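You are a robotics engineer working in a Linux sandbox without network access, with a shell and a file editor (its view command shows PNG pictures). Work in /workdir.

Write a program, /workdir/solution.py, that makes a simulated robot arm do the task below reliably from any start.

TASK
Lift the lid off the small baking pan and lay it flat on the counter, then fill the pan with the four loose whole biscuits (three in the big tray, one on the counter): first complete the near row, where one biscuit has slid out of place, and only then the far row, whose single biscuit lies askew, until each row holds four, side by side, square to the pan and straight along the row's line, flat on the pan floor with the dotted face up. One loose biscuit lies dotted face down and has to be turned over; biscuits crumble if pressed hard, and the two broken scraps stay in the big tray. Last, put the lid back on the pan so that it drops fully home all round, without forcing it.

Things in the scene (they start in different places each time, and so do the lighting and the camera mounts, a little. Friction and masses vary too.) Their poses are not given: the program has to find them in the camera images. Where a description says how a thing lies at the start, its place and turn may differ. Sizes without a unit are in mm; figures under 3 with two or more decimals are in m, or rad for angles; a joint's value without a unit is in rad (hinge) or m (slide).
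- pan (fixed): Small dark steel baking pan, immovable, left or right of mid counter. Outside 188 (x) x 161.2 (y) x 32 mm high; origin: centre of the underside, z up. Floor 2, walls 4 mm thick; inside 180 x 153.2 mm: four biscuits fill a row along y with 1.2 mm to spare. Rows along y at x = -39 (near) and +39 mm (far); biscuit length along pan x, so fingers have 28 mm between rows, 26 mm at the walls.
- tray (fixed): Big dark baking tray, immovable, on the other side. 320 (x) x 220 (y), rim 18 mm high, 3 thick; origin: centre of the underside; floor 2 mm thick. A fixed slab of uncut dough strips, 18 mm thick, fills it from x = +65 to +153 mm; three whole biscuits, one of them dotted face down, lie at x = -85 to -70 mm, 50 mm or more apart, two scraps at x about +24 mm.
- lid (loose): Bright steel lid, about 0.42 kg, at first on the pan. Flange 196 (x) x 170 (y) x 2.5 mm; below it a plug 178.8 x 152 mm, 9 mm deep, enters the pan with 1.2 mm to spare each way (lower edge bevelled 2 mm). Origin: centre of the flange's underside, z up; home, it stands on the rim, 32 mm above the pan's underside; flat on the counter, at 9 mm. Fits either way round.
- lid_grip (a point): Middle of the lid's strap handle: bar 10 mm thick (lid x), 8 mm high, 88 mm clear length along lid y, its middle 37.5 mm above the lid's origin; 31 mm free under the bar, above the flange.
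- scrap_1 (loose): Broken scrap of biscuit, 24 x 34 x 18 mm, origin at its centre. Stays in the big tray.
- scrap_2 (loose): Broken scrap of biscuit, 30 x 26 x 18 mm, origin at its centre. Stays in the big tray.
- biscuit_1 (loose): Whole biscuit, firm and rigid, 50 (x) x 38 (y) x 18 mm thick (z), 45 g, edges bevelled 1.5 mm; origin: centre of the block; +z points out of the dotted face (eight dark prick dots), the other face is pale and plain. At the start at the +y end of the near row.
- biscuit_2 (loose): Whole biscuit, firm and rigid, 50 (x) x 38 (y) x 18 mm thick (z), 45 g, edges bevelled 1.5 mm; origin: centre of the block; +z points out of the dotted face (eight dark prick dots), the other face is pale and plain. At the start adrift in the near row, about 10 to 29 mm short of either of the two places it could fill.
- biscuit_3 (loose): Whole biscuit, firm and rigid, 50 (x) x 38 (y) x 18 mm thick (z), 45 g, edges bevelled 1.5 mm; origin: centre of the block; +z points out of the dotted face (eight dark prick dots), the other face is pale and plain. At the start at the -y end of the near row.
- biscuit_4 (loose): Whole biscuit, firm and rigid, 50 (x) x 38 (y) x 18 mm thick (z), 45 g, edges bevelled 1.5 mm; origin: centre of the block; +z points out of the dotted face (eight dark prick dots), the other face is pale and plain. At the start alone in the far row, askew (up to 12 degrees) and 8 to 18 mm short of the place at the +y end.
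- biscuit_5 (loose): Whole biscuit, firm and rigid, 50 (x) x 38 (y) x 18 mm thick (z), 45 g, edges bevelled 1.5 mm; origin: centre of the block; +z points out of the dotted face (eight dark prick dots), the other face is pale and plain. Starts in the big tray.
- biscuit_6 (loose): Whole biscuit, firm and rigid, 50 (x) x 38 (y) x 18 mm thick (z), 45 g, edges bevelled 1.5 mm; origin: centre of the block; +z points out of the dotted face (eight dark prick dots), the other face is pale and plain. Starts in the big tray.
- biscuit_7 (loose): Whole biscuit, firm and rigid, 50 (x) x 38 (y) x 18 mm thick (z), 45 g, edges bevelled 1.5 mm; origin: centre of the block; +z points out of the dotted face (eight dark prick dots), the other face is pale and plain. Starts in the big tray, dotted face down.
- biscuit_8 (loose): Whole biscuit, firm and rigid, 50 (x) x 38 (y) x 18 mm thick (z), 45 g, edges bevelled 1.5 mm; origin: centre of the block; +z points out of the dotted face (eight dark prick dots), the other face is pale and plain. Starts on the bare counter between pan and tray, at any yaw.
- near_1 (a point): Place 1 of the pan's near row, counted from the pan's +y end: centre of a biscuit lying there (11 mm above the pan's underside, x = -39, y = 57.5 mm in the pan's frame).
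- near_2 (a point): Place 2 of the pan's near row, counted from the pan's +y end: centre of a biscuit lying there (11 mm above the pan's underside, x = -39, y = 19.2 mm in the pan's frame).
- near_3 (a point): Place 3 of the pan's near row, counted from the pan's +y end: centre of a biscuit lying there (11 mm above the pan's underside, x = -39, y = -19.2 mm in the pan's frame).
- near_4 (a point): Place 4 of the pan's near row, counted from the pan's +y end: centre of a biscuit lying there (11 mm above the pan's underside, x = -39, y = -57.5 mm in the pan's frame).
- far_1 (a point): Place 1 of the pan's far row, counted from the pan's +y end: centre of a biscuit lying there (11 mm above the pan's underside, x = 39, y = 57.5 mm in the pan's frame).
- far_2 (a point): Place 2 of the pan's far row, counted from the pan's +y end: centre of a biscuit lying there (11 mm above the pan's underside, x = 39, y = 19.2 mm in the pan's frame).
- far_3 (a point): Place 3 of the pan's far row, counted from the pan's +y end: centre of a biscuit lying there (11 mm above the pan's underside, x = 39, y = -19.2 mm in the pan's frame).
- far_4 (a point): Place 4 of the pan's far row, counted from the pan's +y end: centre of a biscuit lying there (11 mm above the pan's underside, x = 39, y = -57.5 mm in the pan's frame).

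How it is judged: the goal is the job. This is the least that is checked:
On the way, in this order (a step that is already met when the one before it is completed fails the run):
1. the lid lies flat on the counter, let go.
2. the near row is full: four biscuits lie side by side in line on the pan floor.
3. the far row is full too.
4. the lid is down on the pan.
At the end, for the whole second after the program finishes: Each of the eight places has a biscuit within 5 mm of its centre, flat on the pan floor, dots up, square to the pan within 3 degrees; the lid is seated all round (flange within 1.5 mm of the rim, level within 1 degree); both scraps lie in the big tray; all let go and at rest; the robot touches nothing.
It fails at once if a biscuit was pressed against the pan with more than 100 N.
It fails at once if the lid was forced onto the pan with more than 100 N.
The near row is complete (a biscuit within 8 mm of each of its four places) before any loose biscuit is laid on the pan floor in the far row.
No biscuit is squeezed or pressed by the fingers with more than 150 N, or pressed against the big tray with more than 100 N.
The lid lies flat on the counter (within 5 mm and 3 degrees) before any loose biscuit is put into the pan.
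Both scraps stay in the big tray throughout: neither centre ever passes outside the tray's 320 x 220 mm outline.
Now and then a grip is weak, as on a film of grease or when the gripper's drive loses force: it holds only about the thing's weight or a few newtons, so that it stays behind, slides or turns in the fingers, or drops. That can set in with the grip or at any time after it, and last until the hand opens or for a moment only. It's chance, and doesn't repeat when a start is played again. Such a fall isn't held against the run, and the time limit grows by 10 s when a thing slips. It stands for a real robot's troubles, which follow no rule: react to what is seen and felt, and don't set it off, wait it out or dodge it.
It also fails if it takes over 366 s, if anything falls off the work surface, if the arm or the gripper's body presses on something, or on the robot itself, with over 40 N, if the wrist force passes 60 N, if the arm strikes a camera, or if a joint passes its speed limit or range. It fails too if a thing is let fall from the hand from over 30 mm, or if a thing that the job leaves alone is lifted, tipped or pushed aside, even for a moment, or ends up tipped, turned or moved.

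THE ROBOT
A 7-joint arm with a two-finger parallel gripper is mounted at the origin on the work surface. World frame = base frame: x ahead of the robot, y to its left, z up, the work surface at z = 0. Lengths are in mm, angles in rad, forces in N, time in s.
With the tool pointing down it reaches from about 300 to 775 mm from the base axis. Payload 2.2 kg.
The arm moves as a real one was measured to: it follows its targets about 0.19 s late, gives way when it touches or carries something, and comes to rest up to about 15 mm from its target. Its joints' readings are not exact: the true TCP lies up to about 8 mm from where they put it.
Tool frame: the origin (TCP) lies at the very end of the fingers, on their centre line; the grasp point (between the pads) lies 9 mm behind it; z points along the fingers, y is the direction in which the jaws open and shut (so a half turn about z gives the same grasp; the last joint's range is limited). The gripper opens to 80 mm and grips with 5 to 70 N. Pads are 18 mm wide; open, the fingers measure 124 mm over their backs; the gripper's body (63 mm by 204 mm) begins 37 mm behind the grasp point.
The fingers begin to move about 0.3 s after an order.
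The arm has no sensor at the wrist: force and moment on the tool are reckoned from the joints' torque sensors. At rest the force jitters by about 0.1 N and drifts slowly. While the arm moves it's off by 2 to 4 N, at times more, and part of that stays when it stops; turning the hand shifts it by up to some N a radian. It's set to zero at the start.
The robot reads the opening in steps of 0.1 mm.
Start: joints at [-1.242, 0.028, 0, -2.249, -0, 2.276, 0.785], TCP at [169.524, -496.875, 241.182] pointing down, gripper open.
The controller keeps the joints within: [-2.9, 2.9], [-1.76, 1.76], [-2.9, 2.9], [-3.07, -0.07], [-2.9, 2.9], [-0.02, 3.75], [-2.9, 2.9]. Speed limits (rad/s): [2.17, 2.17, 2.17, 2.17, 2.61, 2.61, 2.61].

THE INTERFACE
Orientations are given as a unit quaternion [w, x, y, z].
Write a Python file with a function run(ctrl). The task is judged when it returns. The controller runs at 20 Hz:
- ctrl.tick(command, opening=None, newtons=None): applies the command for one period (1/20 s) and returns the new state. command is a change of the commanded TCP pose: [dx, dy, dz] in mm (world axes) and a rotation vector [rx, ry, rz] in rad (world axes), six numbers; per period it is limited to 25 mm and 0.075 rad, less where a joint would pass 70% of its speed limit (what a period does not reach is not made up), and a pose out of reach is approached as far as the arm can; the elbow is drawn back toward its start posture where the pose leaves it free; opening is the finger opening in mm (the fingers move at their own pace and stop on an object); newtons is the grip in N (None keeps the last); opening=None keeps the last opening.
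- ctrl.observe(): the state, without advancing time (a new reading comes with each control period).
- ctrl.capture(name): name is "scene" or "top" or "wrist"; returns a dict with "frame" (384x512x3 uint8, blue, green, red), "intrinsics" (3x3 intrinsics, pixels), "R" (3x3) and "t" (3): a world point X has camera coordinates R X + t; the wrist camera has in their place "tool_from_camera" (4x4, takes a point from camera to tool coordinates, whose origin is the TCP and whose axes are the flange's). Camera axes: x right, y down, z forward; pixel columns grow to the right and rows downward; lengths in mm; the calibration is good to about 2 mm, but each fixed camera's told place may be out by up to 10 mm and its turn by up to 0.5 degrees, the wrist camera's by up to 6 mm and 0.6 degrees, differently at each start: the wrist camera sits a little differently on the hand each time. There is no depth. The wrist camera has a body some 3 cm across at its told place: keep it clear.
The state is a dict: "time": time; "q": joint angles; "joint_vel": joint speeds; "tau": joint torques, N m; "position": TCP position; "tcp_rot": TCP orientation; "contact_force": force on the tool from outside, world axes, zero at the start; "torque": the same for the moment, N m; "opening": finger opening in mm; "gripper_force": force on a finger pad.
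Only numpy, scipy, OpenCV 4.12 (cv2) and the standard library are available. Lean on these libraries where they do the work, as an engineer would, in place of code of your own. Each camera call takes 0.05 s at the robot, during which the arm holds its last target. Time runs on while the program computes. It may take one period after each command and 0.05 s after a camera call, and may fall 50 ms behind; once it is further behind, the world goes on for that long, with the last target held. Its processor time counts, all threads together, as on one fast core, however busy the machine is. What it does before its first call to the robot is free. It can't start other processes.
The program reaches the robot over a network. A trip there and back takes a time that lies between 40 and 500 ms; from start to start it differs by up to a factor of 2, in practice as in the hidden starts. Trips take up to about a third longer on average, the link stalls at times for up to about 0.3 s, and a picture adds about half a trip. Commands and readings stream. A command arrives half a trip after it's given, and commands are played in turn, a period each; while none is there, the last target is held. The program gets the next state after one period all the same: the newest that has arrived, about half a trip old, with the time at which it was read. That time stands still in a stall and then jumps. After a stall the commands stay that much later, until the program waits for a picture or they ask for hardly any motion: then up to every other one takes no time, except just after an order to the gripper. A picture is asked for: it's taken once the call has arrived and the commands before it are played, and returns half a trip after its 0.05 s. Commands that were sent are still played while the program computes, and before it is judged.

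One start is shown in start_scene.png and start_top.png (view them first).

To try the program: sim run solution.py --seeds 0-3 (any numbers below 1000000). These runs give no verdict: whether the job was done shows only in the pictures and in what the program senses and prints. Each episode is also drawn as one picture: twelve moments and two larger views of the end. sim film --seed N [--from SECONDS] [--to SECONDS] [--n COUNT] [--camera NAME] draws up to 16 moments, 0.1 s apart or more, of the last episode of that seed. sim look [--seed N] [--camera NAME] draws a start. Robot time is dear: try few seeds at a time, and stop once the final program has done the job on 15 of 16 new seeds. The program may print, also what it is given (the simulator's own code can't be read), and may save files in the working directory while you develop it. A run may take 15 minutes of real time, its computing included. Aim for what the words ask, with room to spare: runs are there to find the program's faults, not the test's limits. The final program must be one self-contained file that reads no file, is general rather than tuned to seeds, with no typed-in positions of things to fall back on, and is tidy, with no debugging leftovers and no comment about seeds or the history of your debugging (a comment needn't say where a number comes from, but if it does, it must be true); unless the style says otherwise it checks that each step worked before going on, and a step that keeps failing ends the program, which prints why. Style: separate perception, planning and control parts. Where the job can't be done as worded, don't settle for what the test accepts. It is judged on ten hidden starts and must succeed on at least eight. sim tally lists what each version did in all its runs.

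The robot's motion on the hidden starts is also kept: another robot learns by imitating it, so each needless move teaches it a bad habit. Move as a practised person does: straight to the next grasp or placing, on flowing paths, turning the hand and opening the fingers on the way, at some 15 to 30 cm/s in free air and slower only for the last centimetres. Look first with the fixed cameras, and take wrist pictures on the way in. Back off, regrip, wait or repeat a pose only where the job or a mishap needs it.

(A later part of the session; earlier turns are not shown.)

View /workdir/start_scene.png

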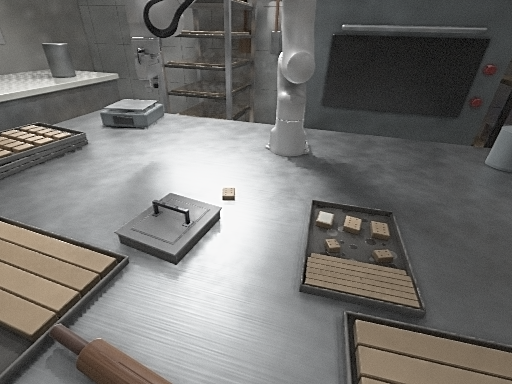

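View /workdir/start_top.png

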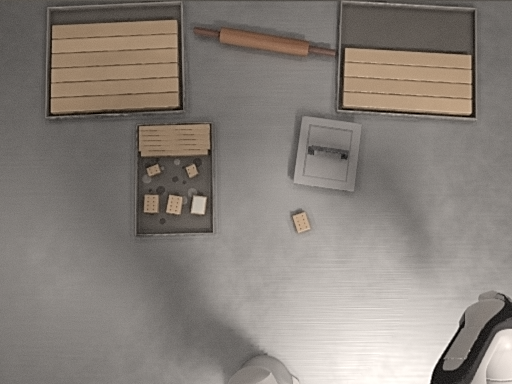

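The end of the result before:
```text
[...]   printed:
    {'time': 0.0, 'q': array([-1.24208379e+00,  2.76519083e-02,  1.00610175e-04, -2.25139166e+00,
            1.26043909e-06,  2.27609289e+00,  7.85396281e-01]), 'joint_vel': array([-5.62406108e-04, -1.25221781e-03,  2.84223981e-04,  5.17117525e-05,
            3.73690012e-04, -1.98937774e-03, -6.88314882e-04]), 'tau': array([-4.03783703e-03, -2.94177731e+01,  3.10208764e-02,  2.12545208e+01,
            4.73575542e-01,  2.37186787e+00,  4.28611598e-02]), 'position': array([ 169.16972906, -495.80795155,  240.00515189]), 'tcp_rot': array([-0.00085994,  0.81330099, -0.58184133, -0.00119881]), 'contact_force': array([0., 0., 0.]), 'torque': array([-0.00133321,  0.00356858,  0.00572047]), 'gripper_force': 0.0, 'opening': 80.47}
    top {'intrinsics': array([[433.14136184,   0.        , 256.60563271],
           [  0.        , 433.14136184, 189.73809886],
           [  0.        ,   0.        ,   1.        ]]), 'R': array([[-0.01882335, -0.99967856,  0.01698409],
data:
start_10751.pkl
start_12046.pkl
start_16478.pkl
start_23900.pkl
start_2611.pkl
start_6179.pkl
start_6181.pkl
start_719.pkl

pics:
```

```bash
cd /workdir; cat > dev/v0.py <<'E'
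import pickle,glob,cv2,numpy as np
fs=sorted(glob.glob('data/start_*.pkl'))
for n in ['top','scene','wrist']:
    ims=[pickle.load(open(f,'rb'))[n]['frame'] for f in fs]
    ims.append(ims[0]*0)
    cv2.imwrite(f'pics/all_{n}.png',np.vstack([np.hstack(ims[i:i+3]) for i in (0,3,6)]))
d=pickle.load(open(fs[0],'rb'))
cv2.imwrite('pics/z.png',cv2.resize(d['top']['frame'][90:290,110:400],None,fx=5,fy=5,interpolation=cv2.INTER_CUBIC))
E
python3 dev/v0.py; ls pics . 
```

View /workdir/pics/all_top.png

View /workdir/pics/all_scene.png

View /workdir/pics/all_wrist.png

View /workdir/pics/z.png

```text
.:
data
dev
pics
start_scene.png
start_top.png

pics:
all_scene.png
all_top.png
all_wrist.png
z.png
```

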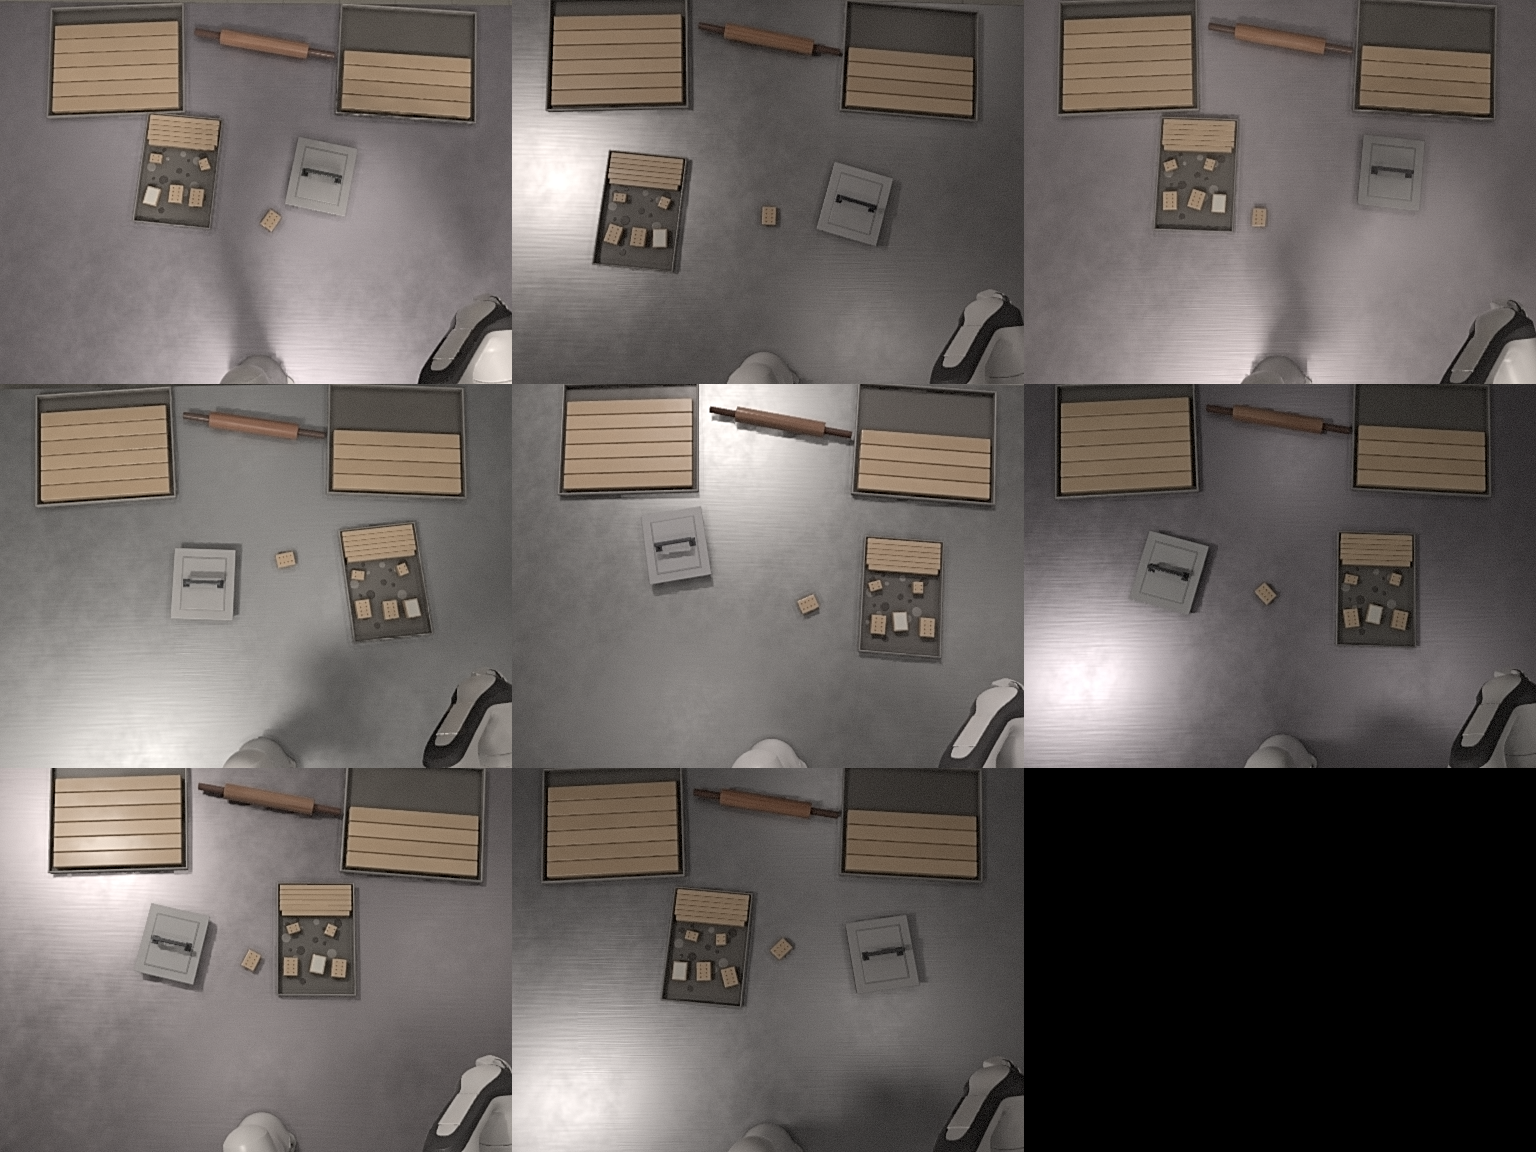

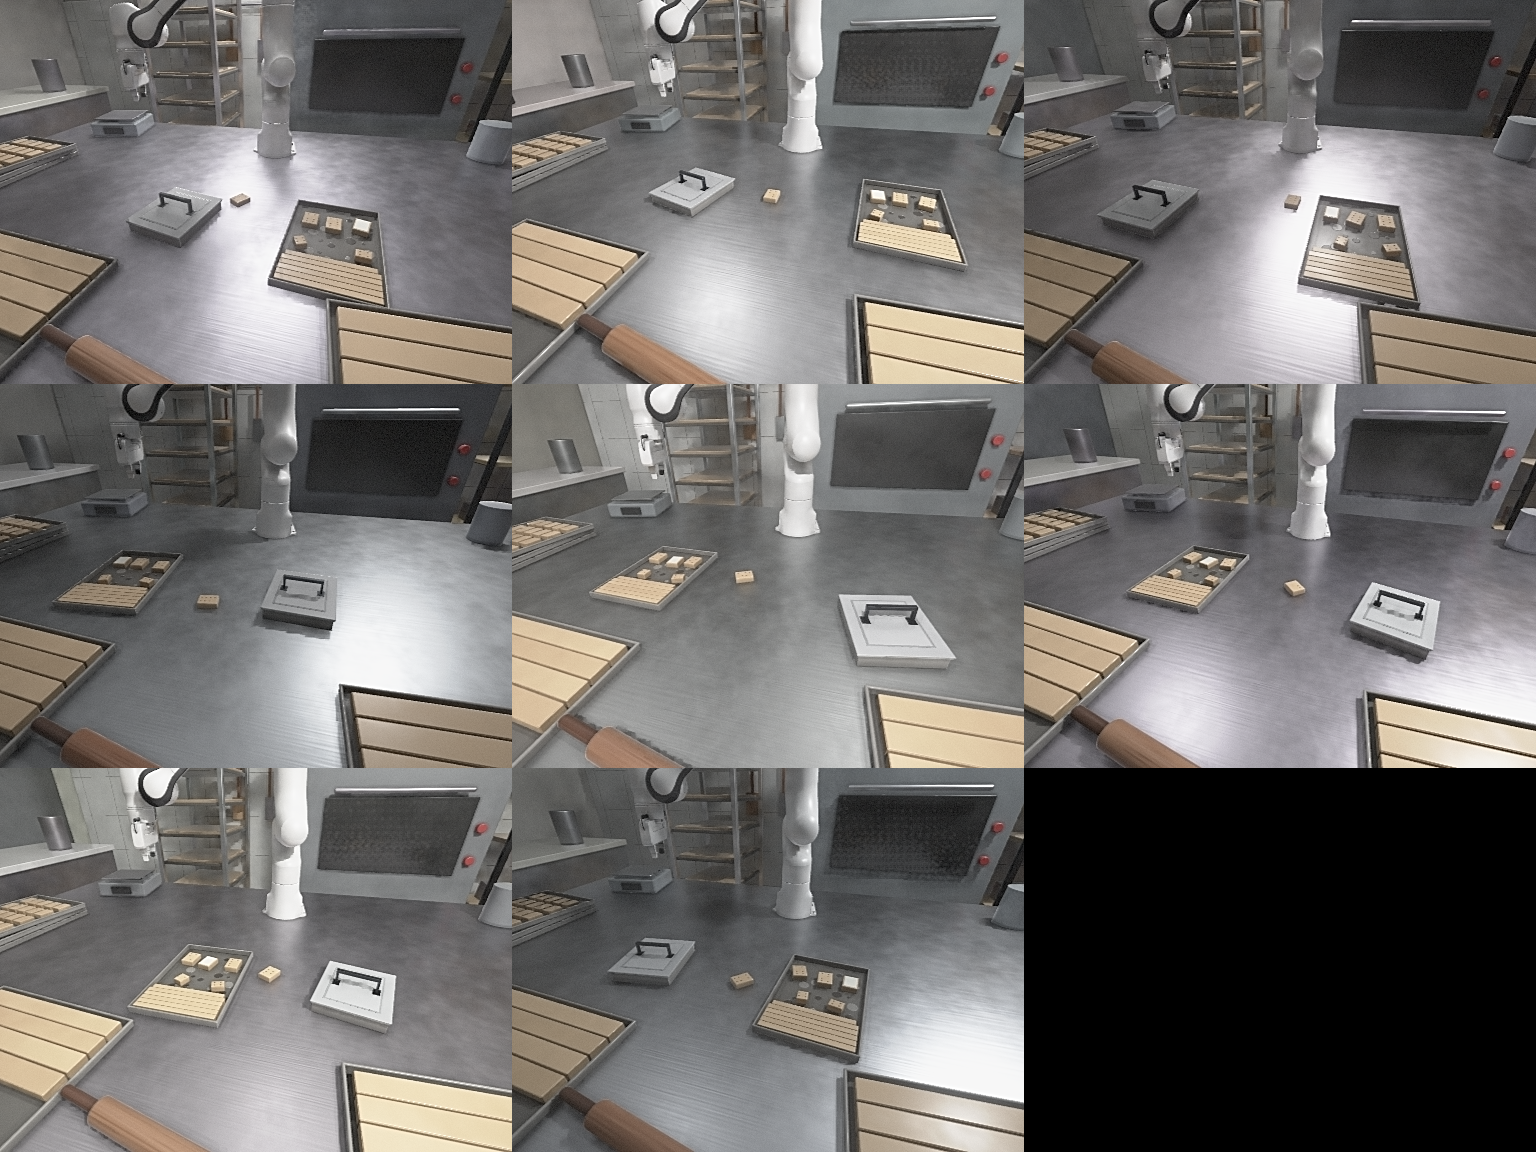

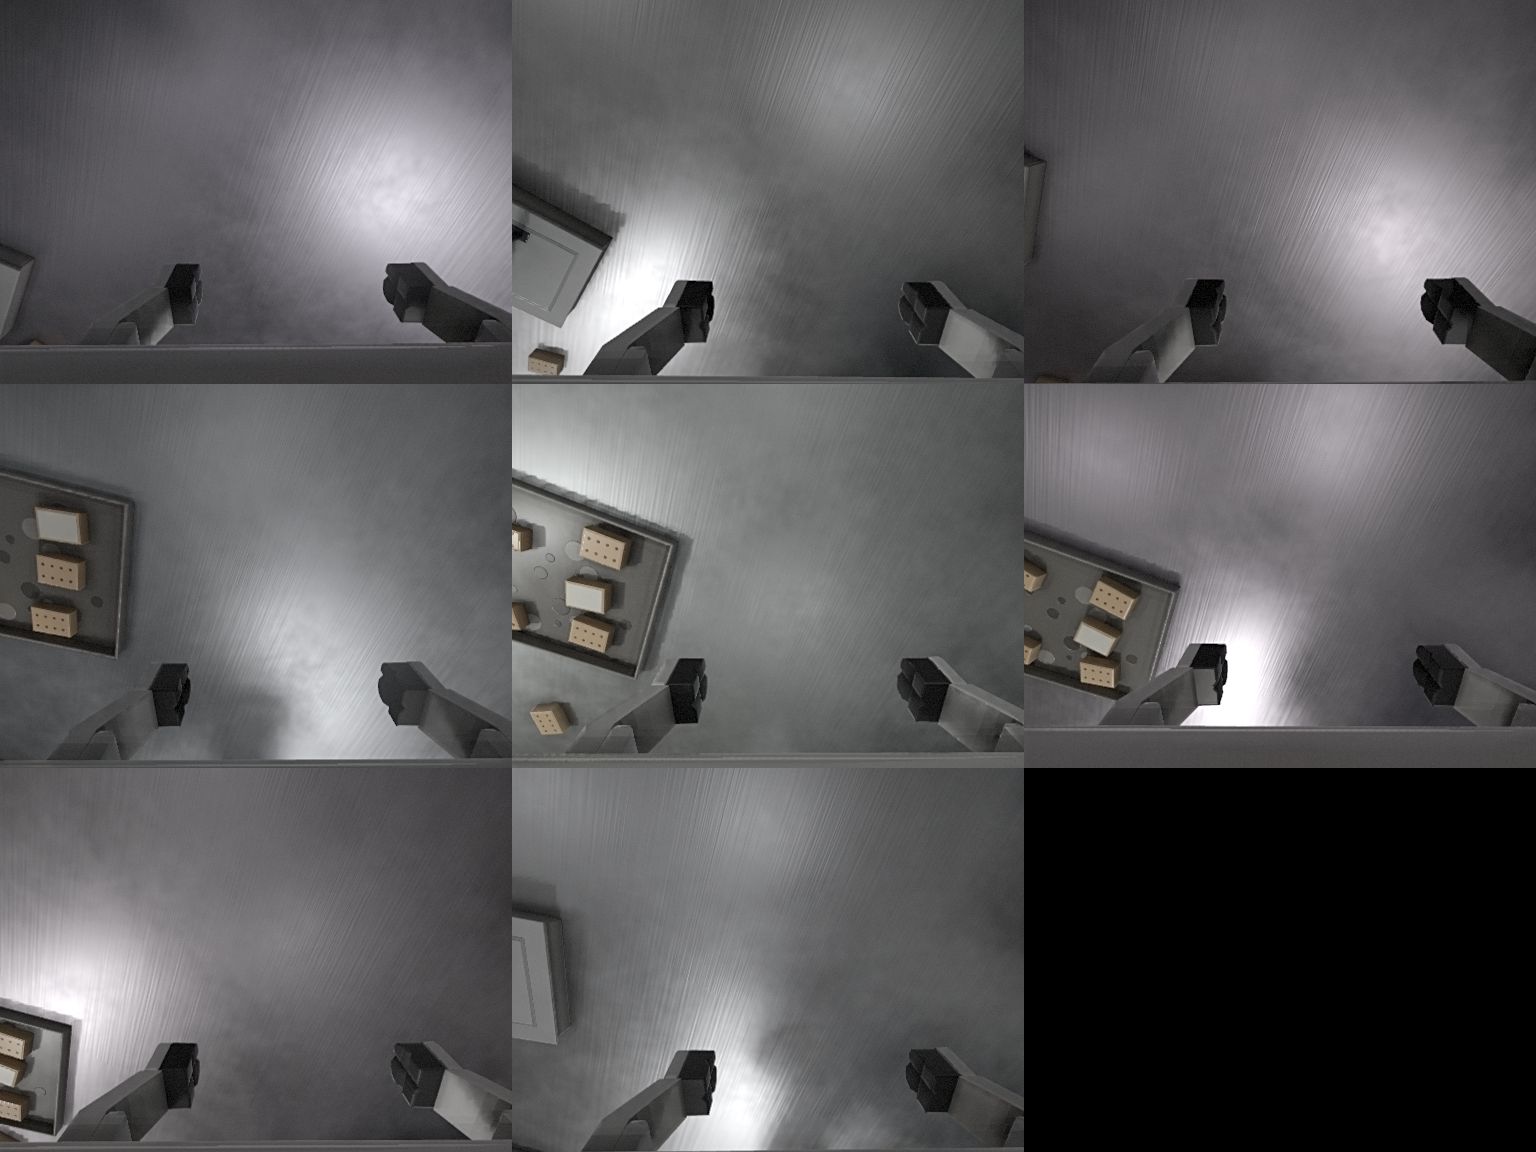

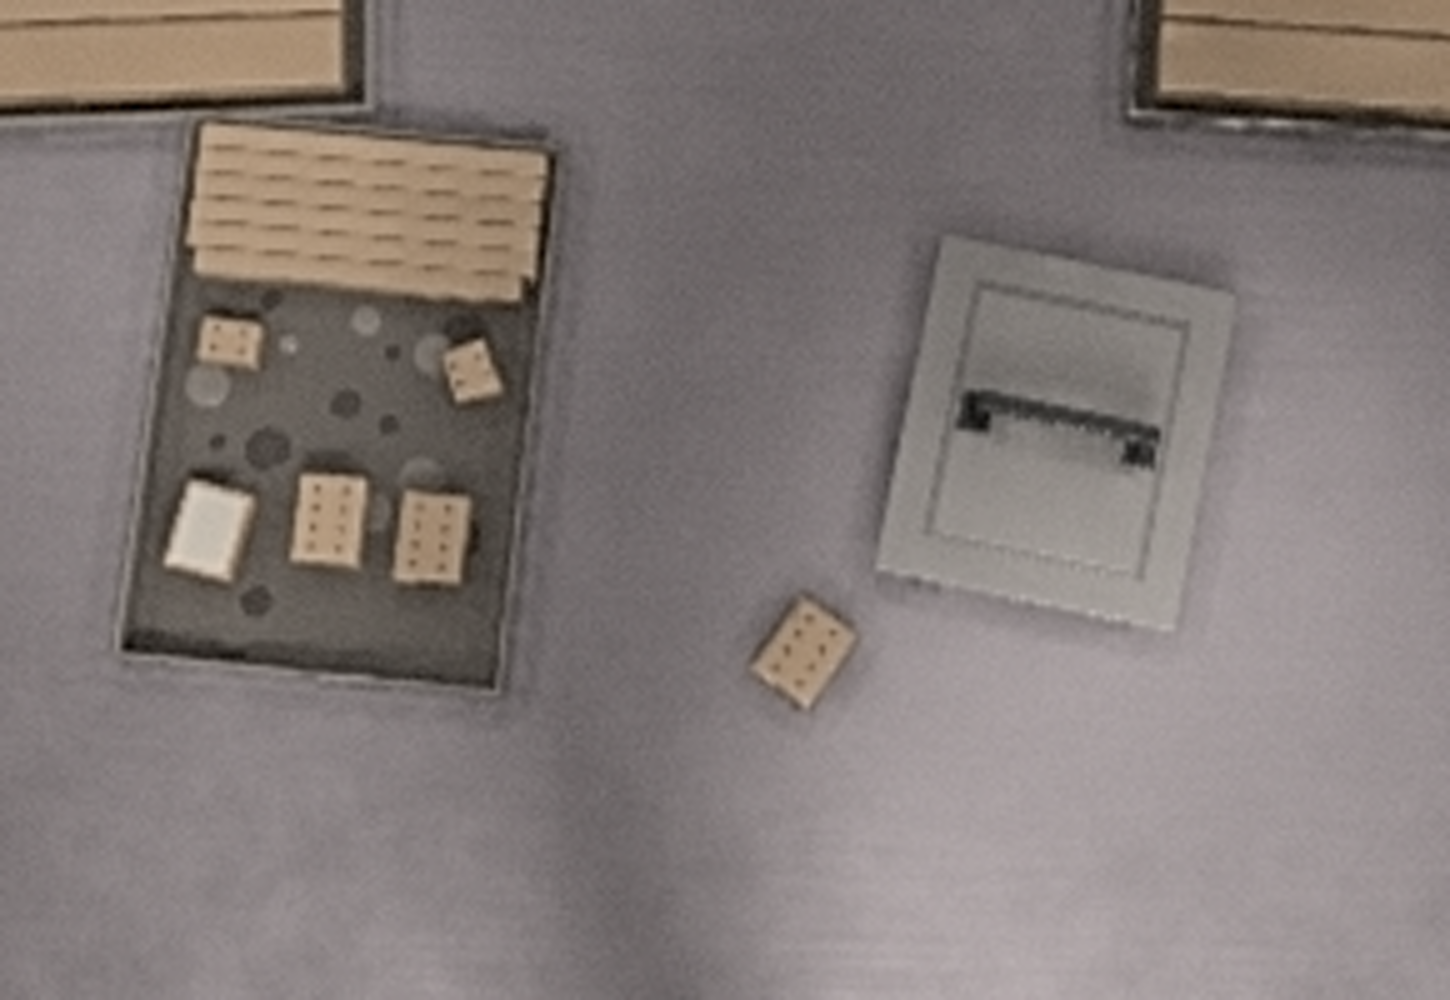

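```bash
cd /workdir; cat > dev/v1.py <<'E'
import pickle,glob,cv2,numpy as np
fs=sorted(glob.glob('data/start_*.pkl'))
ims=[]
for f in [fs[i] for i in (0,3,4,7)]:
    d=pickle.load(open(f,'rb'))['wrist']['frame'][250:384,60:512]
    d=(255*(d/255.)**0.6).astype(np.uint8)
    ims.append(cv2.resize(d,None,fx=3.4,fy=3.4,interpolation=cv2.INTER_CUBIC))
cv2.imwrite('pics/z.png',np.vstack(ims))
d=pickle.load(open('data/start_719.pkl','rb'))['top']
def bp(c,uv,z):
    o=-c['R'].T@c['t']; r=c['R'].T@np.linalg.inv(c['intrinsics'])@[*uv,1]; return o+r*(z-o[2])/r[2]
print(bp(d,(882-512*1,952-768),35))
import itertools
for uv in [(846-512,922-768),(912-512,914-768),(919-512,986-768),(855-512,994-768)]: print(bp(d,uv,34.5))
for uv in [(781-512,948-768),(679-512,971-768),(703-512,971-768),(729-512,977-768)]: print(bp(d,uv,19))
print(fs)
E
python3 dev/v1.py
```

View /workdir/pics/z.png

```text
[ 529.07129704 -315.24011564   35.        ]
[ 613.49982999 -219.92229884   34.5       ]
[ 634.2063711  -402.84671308   34.5       ]
[ 435.43453281 -411.25391806   34.5       ]
[ 415.63623623 -237.60306017   34.5       ]
[545.27732211 -40.52346366  19.        ]
[484.18498795 240.46738694  19.        ]
[483.52506261 174.57927234  19.        ]
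[466.28588765 103.16065763  19.        ]
['data/start_10751.pkl', 'data/start_12046.pkl', 'data/start_16478.pkl', 'data/start_23900.pkl', 'data/start_2611.pkl', 'data/start_6179.pkl', 'data/start_6181.pkl', 'data/start_719.pkl']
```

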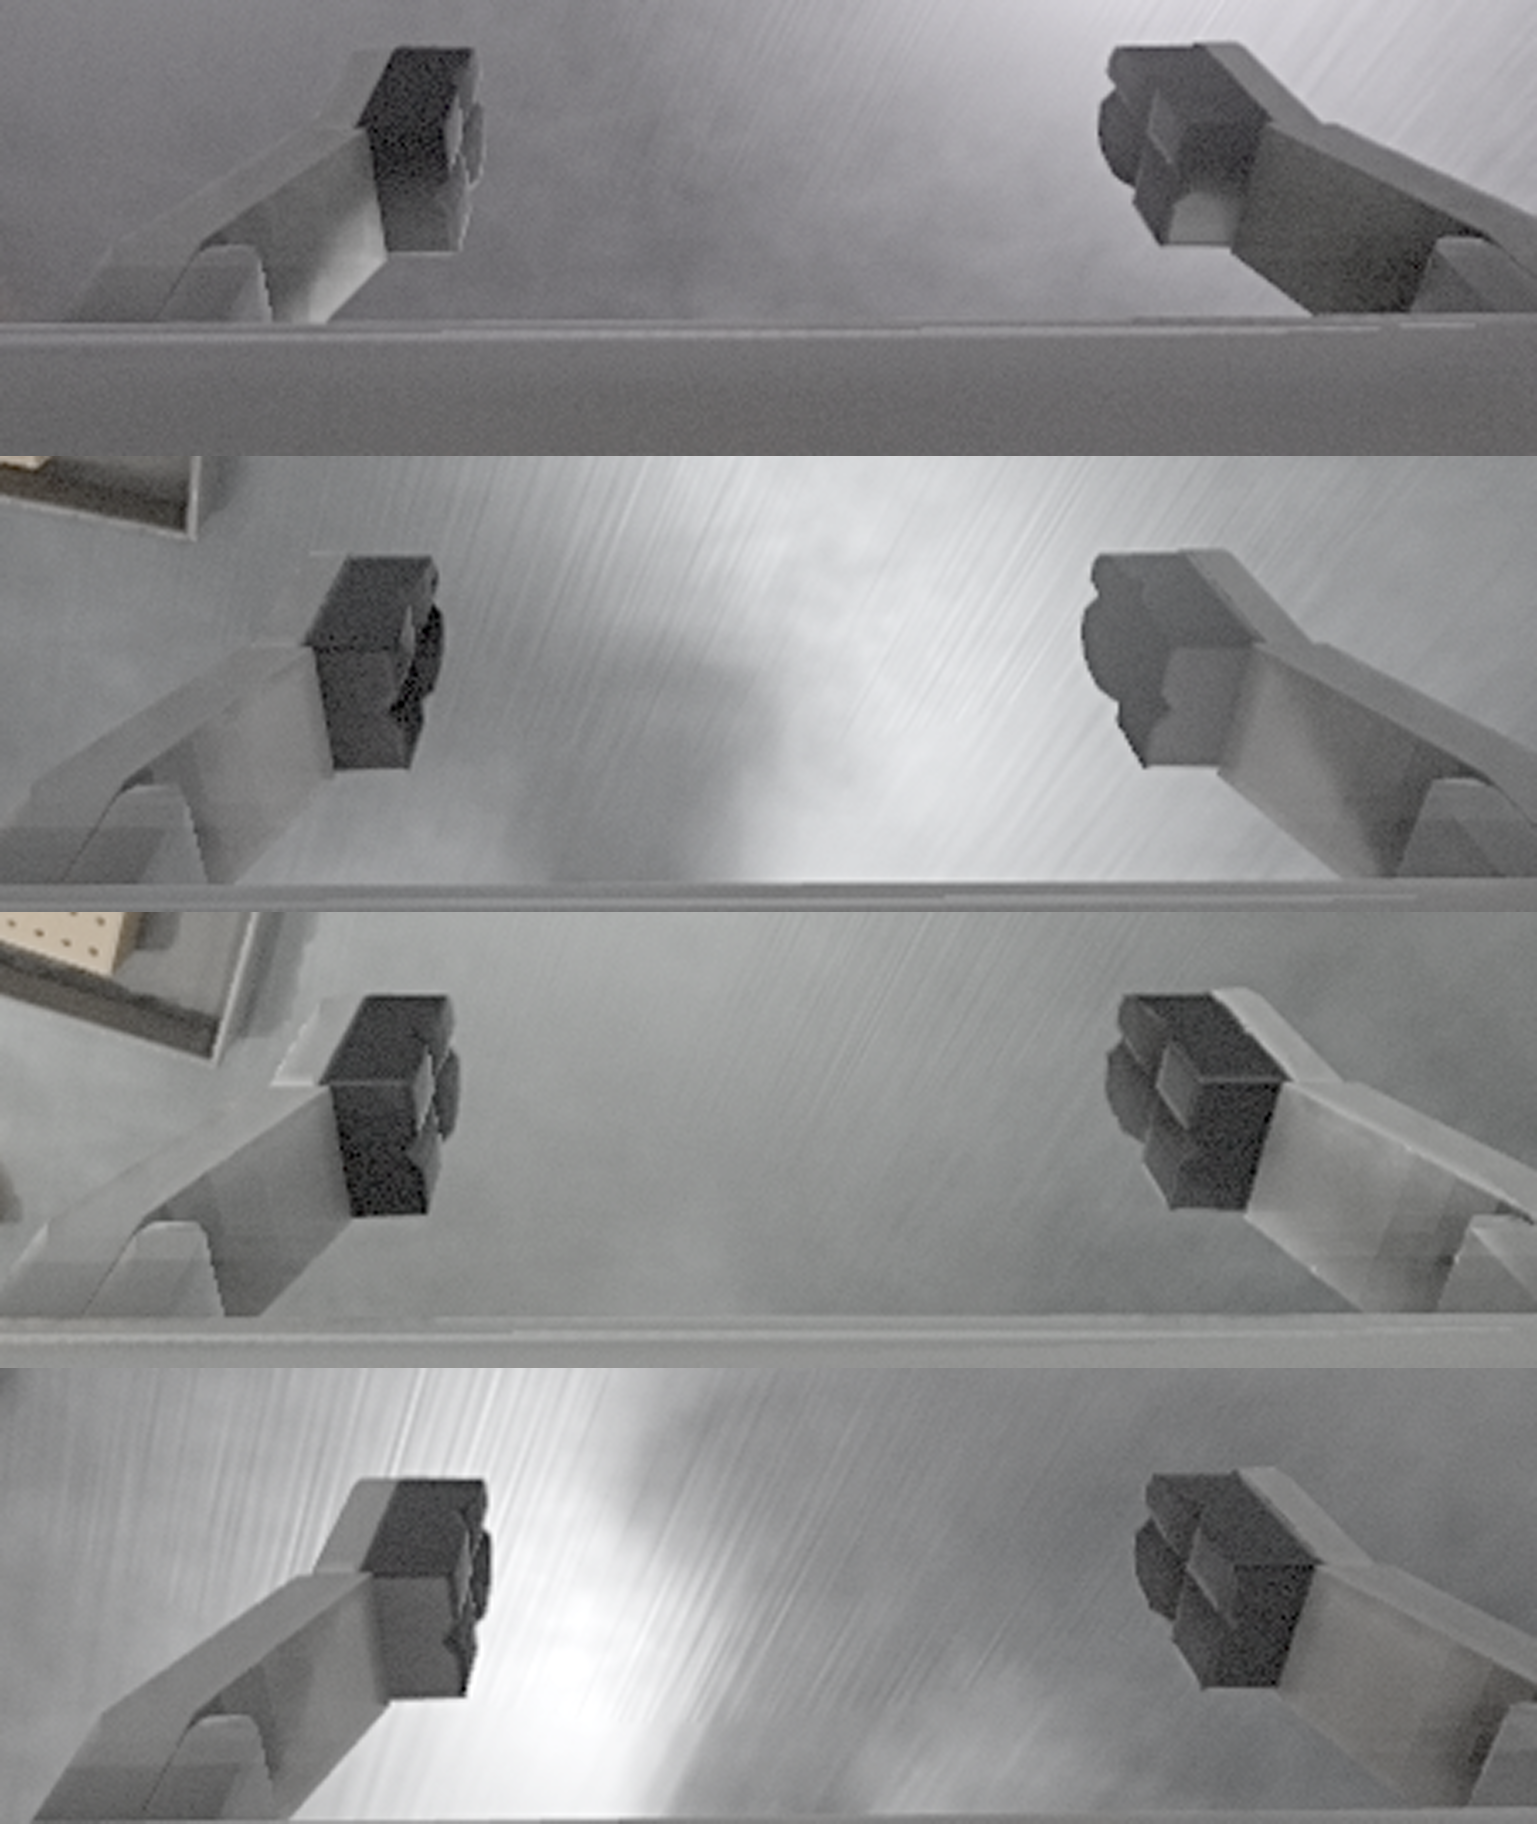

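```bash
cd /workdir; cat > dev/p1.py <<'E'
import numpy as np, pickle
from scipy.spatial.transform import Rotation as Ro
def down(yaw,tilt=0): return Ro.from_euler('z',yaw,degrees=True)*Ro.from_euler('x',np.pi)*Ro.from_euler('y',tilt,degrees=True)
class A:
    def __init__(s,c):
        s.c=c; st=c.observe(); s.p=np.array([169.524,-496.875,241.182]); s.R=down(np.degrees(-1.242)); s.log=[]; s.pics=[]; s.st=st; s.tag=''
    def tick(s,p,R,**k):
        s.st=s.c.tick(np.r_[p-s.p,(R*s.R.inv()).as_rotvec()],**k); s.p=np.array(p,float); s.R=R
        s.log.append(dict(s.st,cp=s.p.copy(),cq=R.as_quat(),tag=s.tag))
    def go(s,p,R,T,**k):
        p0,R0=s.p.copy(),s.R; rv=(R*R0.inv()).as_rotvec(); n=int(T*20)
        for i in range(1,n+1):
            u=i/n; u=u**3*(10-15*u+6*u*u)
            s.tick(p0+(np.array(p)-p0)*u,Ro.from_rotvec(rv*u)*R0,**k)
    def lin(s,d,T):
        n=int(T*20)
        for i in range(n): s.tick(s.p+np.array(d)/n,s.R)
    def wait(s,T,**k):
        for i in range(int(T*20)): s.tick(s.p,s.R,**k)
    def pic(s,n='wrist'):
        b=s.c.observe(); c=s.c.capture(n); a=s.c.observe(); s.pics.append(dict(c,name=n,before=b,after=a,tag=s.tag,i=len(s.log)))
def run(ctrl):
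    a=A(ctrl); a.pic('top'); a.pic()
    a.tag='tolid'; a.go([300,-420,230],down(10),1.8); a.go([524,-340,170],down(95),2.0); a.pic(); a.wait(1.0); a.pic()
    a.tag='low'; a.go([524,-318,110],down(95),1.0); a.wait(1.0); a.pic()
    a.tag='ramp'
    for d in ([10,0,0],[-10,0,0],[0,10,0],[0,-10,0],[0,0,10],[0,0,-10]):
        a.lin(d,1.5); a.wait(.5)
    a.tag='cal'
    for p,y,t,o in [([545,-40,90],90,0,80),([545,-40,60],10,0,60),([545,-40,60],-70,0,40),([545,-40,70],-70,30,20),([545,-40,90],0,-25,0),([545,-40,70],90,40,50),([545,-40,70],140,0,80),([545,-40,35],90,0,80)]:
        a.go(p,down(y,t),2.4,opening=o); a.wait(.8); a.pic()
    a.tag='tray'; a.go([480,170,120],down(85),1.5); a.wait(.6); a.pic(); a.go([480,170,50],down(85),1); a.wait(.6); a.pic()
    a.tag='touch'; a.go([400,-40,70],down(90),1.5,opening=30); a.go([400,-40,25],down(90),1); a.wait(.5); f0=a.st['contact_force'][2]
    for i in range(120):
        a.tick(a.p+[0,0,-.5],a.R)
        if a.st['contact_force'][2]-f0>15: break
    a.wait(1); a.pic(); a.go([400,-40,120],down(90),1.2,opening=60); a.go([524,-318,120],down(95),1.5); a.wait(.5); a.pic(); a.pic('top')
    pickle.dump((a.log,a.pics),open('data/p1.pkl','wb'))
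E
sim run dev/p1.py --seeds 0; cat > dev/v2.py <<'E'
import pickle,cv2,numpy as np
from scipy.spatial.transform import Rotation as Ro
log,pics=pickle.load(open('data/p1.pkl','rb'))
ims=[p['frame'] for p in pics]
while len(ims)%4: ims.append(ims[0]*0)
cv2.imwrite('pics/z.png',np.vstack([np.hstack(ims[i:i+4]) for i in range(0,len(ims),4)]))
np.set_printoptions(precision=2,suppress=True,linewidth=200)
for p in pics:
    l=log[min(p['i'],len(log)-1)-1]; a=p['after']
    print(p['tag'],round(p['before']['time'],2),round(a['time'],2),a['position'],a['position']-l['cp'],np.degrees((Ro.from_quat(a['tcp_rot'],scalar_first=True)*Ro.from_quat(l['cq']).inv()).as_rotvec()),a['opening'],a['contact_force'],a['q'])
E
python3 dev/v2.py; python3 -c "import matplotlib; print(matplotlib.__version__)"
```

View /workdir/pics/z.png

```text
seed 0: ran (69.52 s, 0.05 s of it while the program computed)
  peaks (forces smoothed over 0.04 s; joint_speed as a share of its limit): {'wrist_N': 24.39, 'joint_speed': 0.7}
seed 0 drawn, picture: /workdir/pics/film_9_0.png
1 run
 0.0 0.27 [ 169.17 -495.81  240.  ] [-354.83 -177.81  120.  ] [  -0.05    0.24 -166.16] 80.47 [ 0.02 -0.11 -0.01] [-1.24  0.03  0.   -2.25 -0.    2.28  0.79]
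 0.27 0.7 [ 169.17 -495.81  240.01] [-354.83 -177.81  120.01] [  -0.05    0.24 -166.16] 80.47 [-0.11 -0.17  0.03] [-1.24  0.03  0.   -2.25 -0.    2.28  0.79]
tolid 4.5 4.93 [ 521.64 -333.76  167.31] [-2.36  6.24 -2.69] [ 0.51 -0.51 -1.22] 80.47 [ -6.18 -12.    -1.45] [-0.8   0.4   0.24 -1.94 -0.11  2.34 -1.35]
tolid 5.93 6.33 [ 520.88 -337.56  166.18] [-3.12  2.44 -3.82] [-0.57  0.2  -0.39] 80.47 [ -4.67 -11.37  -1.39] [-0.73  0.4   0.17 -1.94 -0.11  2.34 -1.37]
low 8.34 8.77 [ 522.13 -316.57  107.34] [-1.87  1.43 -2.66] [0.16 1.06 0.17] 80.47 [ -3.39 -11.65   0.1 ] [-0.62  0.49  0.08 -1.97 -0.07  2.44 -1.37]
cal 23.97 24.5 [546.96 -39.42  83.78] [ 1.96  0.58 -6.22] [0.59 1.04 0.45] 79.94999999999999 [ -5.37 -14.38  -0.62] [-0.13  0.4   0.05 -2.21 -0.02  2.59 -0.85]
cal 27.74 28.38 [541.25 -39.16  60.01] [-3.75  0.84  0.01] [0.25 0.91 0.31] 60.059999999999995 [-7.66 -3.64  0.23] [ 0.07  0.44 -0.13 -2.23  0.12  2.65  0.44]
cal 31.57 32.12 [540.19 -39.25  57.41] [-4.81  0.75 -2.59] [0.22 1.01 0.29] 40.04 [ 0.41 -0.02  0.7 ] [ 0.13  0.45 -0.18 -2.23  0.18  2.65  1.81]
cal 35.33 35.85 [542.23 -39.08  68.96] [-2.77  0.92 -1.04] [ 0.01  1.13 -0.21] 20.02 [-0.02 -1.07 -3.73] [ 0.69  0.52 -0.67 -2.3  -0.57  2.79  2.63]
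cal 39.06 39.55 [543.04 -41.18  87.36] [-1.96 -1.18 -2.64] [-1.39 -0.94 -0.04] 0.5199999999999999 [-7.61 -2.47  1.5 ] [-0.09  0.56  0.03 -1.86 -0.07  2.    0.77]
cal 42.74 43.17 [542.18 -40.64  65.92] [-2.82 -0.64 -4.08] [-1.96  0.8  -1.21] 50.05 [ -5.04 -11.39  -3.84] [-0.75  0.59  0.52 -2.1   0.51  2.36 -1.45]
cal 46.38 46.9 [546.81 -39.19  63.14] [ 1.81  0.81 -6.86] [-0.36  0.56 -1.58] 79.94999999999999 [  0.61 -11.94  -0.68] [-0.2   0.44  0.12 -2.21 -0.12  2.64 -1.61]
cal 50.11 50.52 [539.2  -39.64  35.94] [-5.8   0.36  0.94] [-0.59  0.8  -0.49] 79.94999999999999 [ -4.22 -12.02  -0.  ] [-0.    0.49 -0.06 -2.22  0.05  2.7  -0.88]
tray 52.62 53.07 [484.46 172.24 113.33] [ 4.46  2.24 -6.67] [ 0.07 -0.31 -0.86] 79.94999999999999 [ -4.87 -13.27  -1.93] [ 0.34  0.25 -0.   -2.36 -0.    2.61 -0.34]
tray 54.62 55.11 [475.09 168.93  49.34] [-4.91 -1.07 -0.66] [-0.39  0.88 -0.94] 79.94999999999999 [ -6.67 -10.51   0.27] [ 0.34  0.39 -0.   -2.36 -0.    2.73 -0.34]
touch 63.46 63.84 [395.35 -38.98   2.11] [-4.65  1.02 20.61] [-0.94 -0.09 -1.59] 29.899999999999995 [-12.8  -12.    18.31] [-0.04  0.38 -0.04 -2.68 -0.    3.06 -0.84]
touch 67.07 67.65 [ 521.6  -315.6   117.19] [-2.4   2.4  -2.81] [-1.51 -0.38 -1.53] 60.059999999999995 [ -5.07 -12.66   0.35] [-0.43  0.45 -0.11 -2.01  0.05  2.48 -1.42]
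touch 67.65 68.06 [ 521.65 -315.58  117.19] [-2.35  2.42 -2.81] [-1.48 -0.4  -1.54] 60.059999999999995 [ -5.02 -12.65   0.69] [-0.43  0.45 -0.11 -2.01  0.05  2.48 -1.42]
Traceback (most recent call last):
  File "<string>", line 1, in <module>
    import matplotlib; print(matplotlib.__version__)
    ^^^^^^^^^^^^^^^^^
ModuleNotFoundError: No module named 'matplotlib'
```

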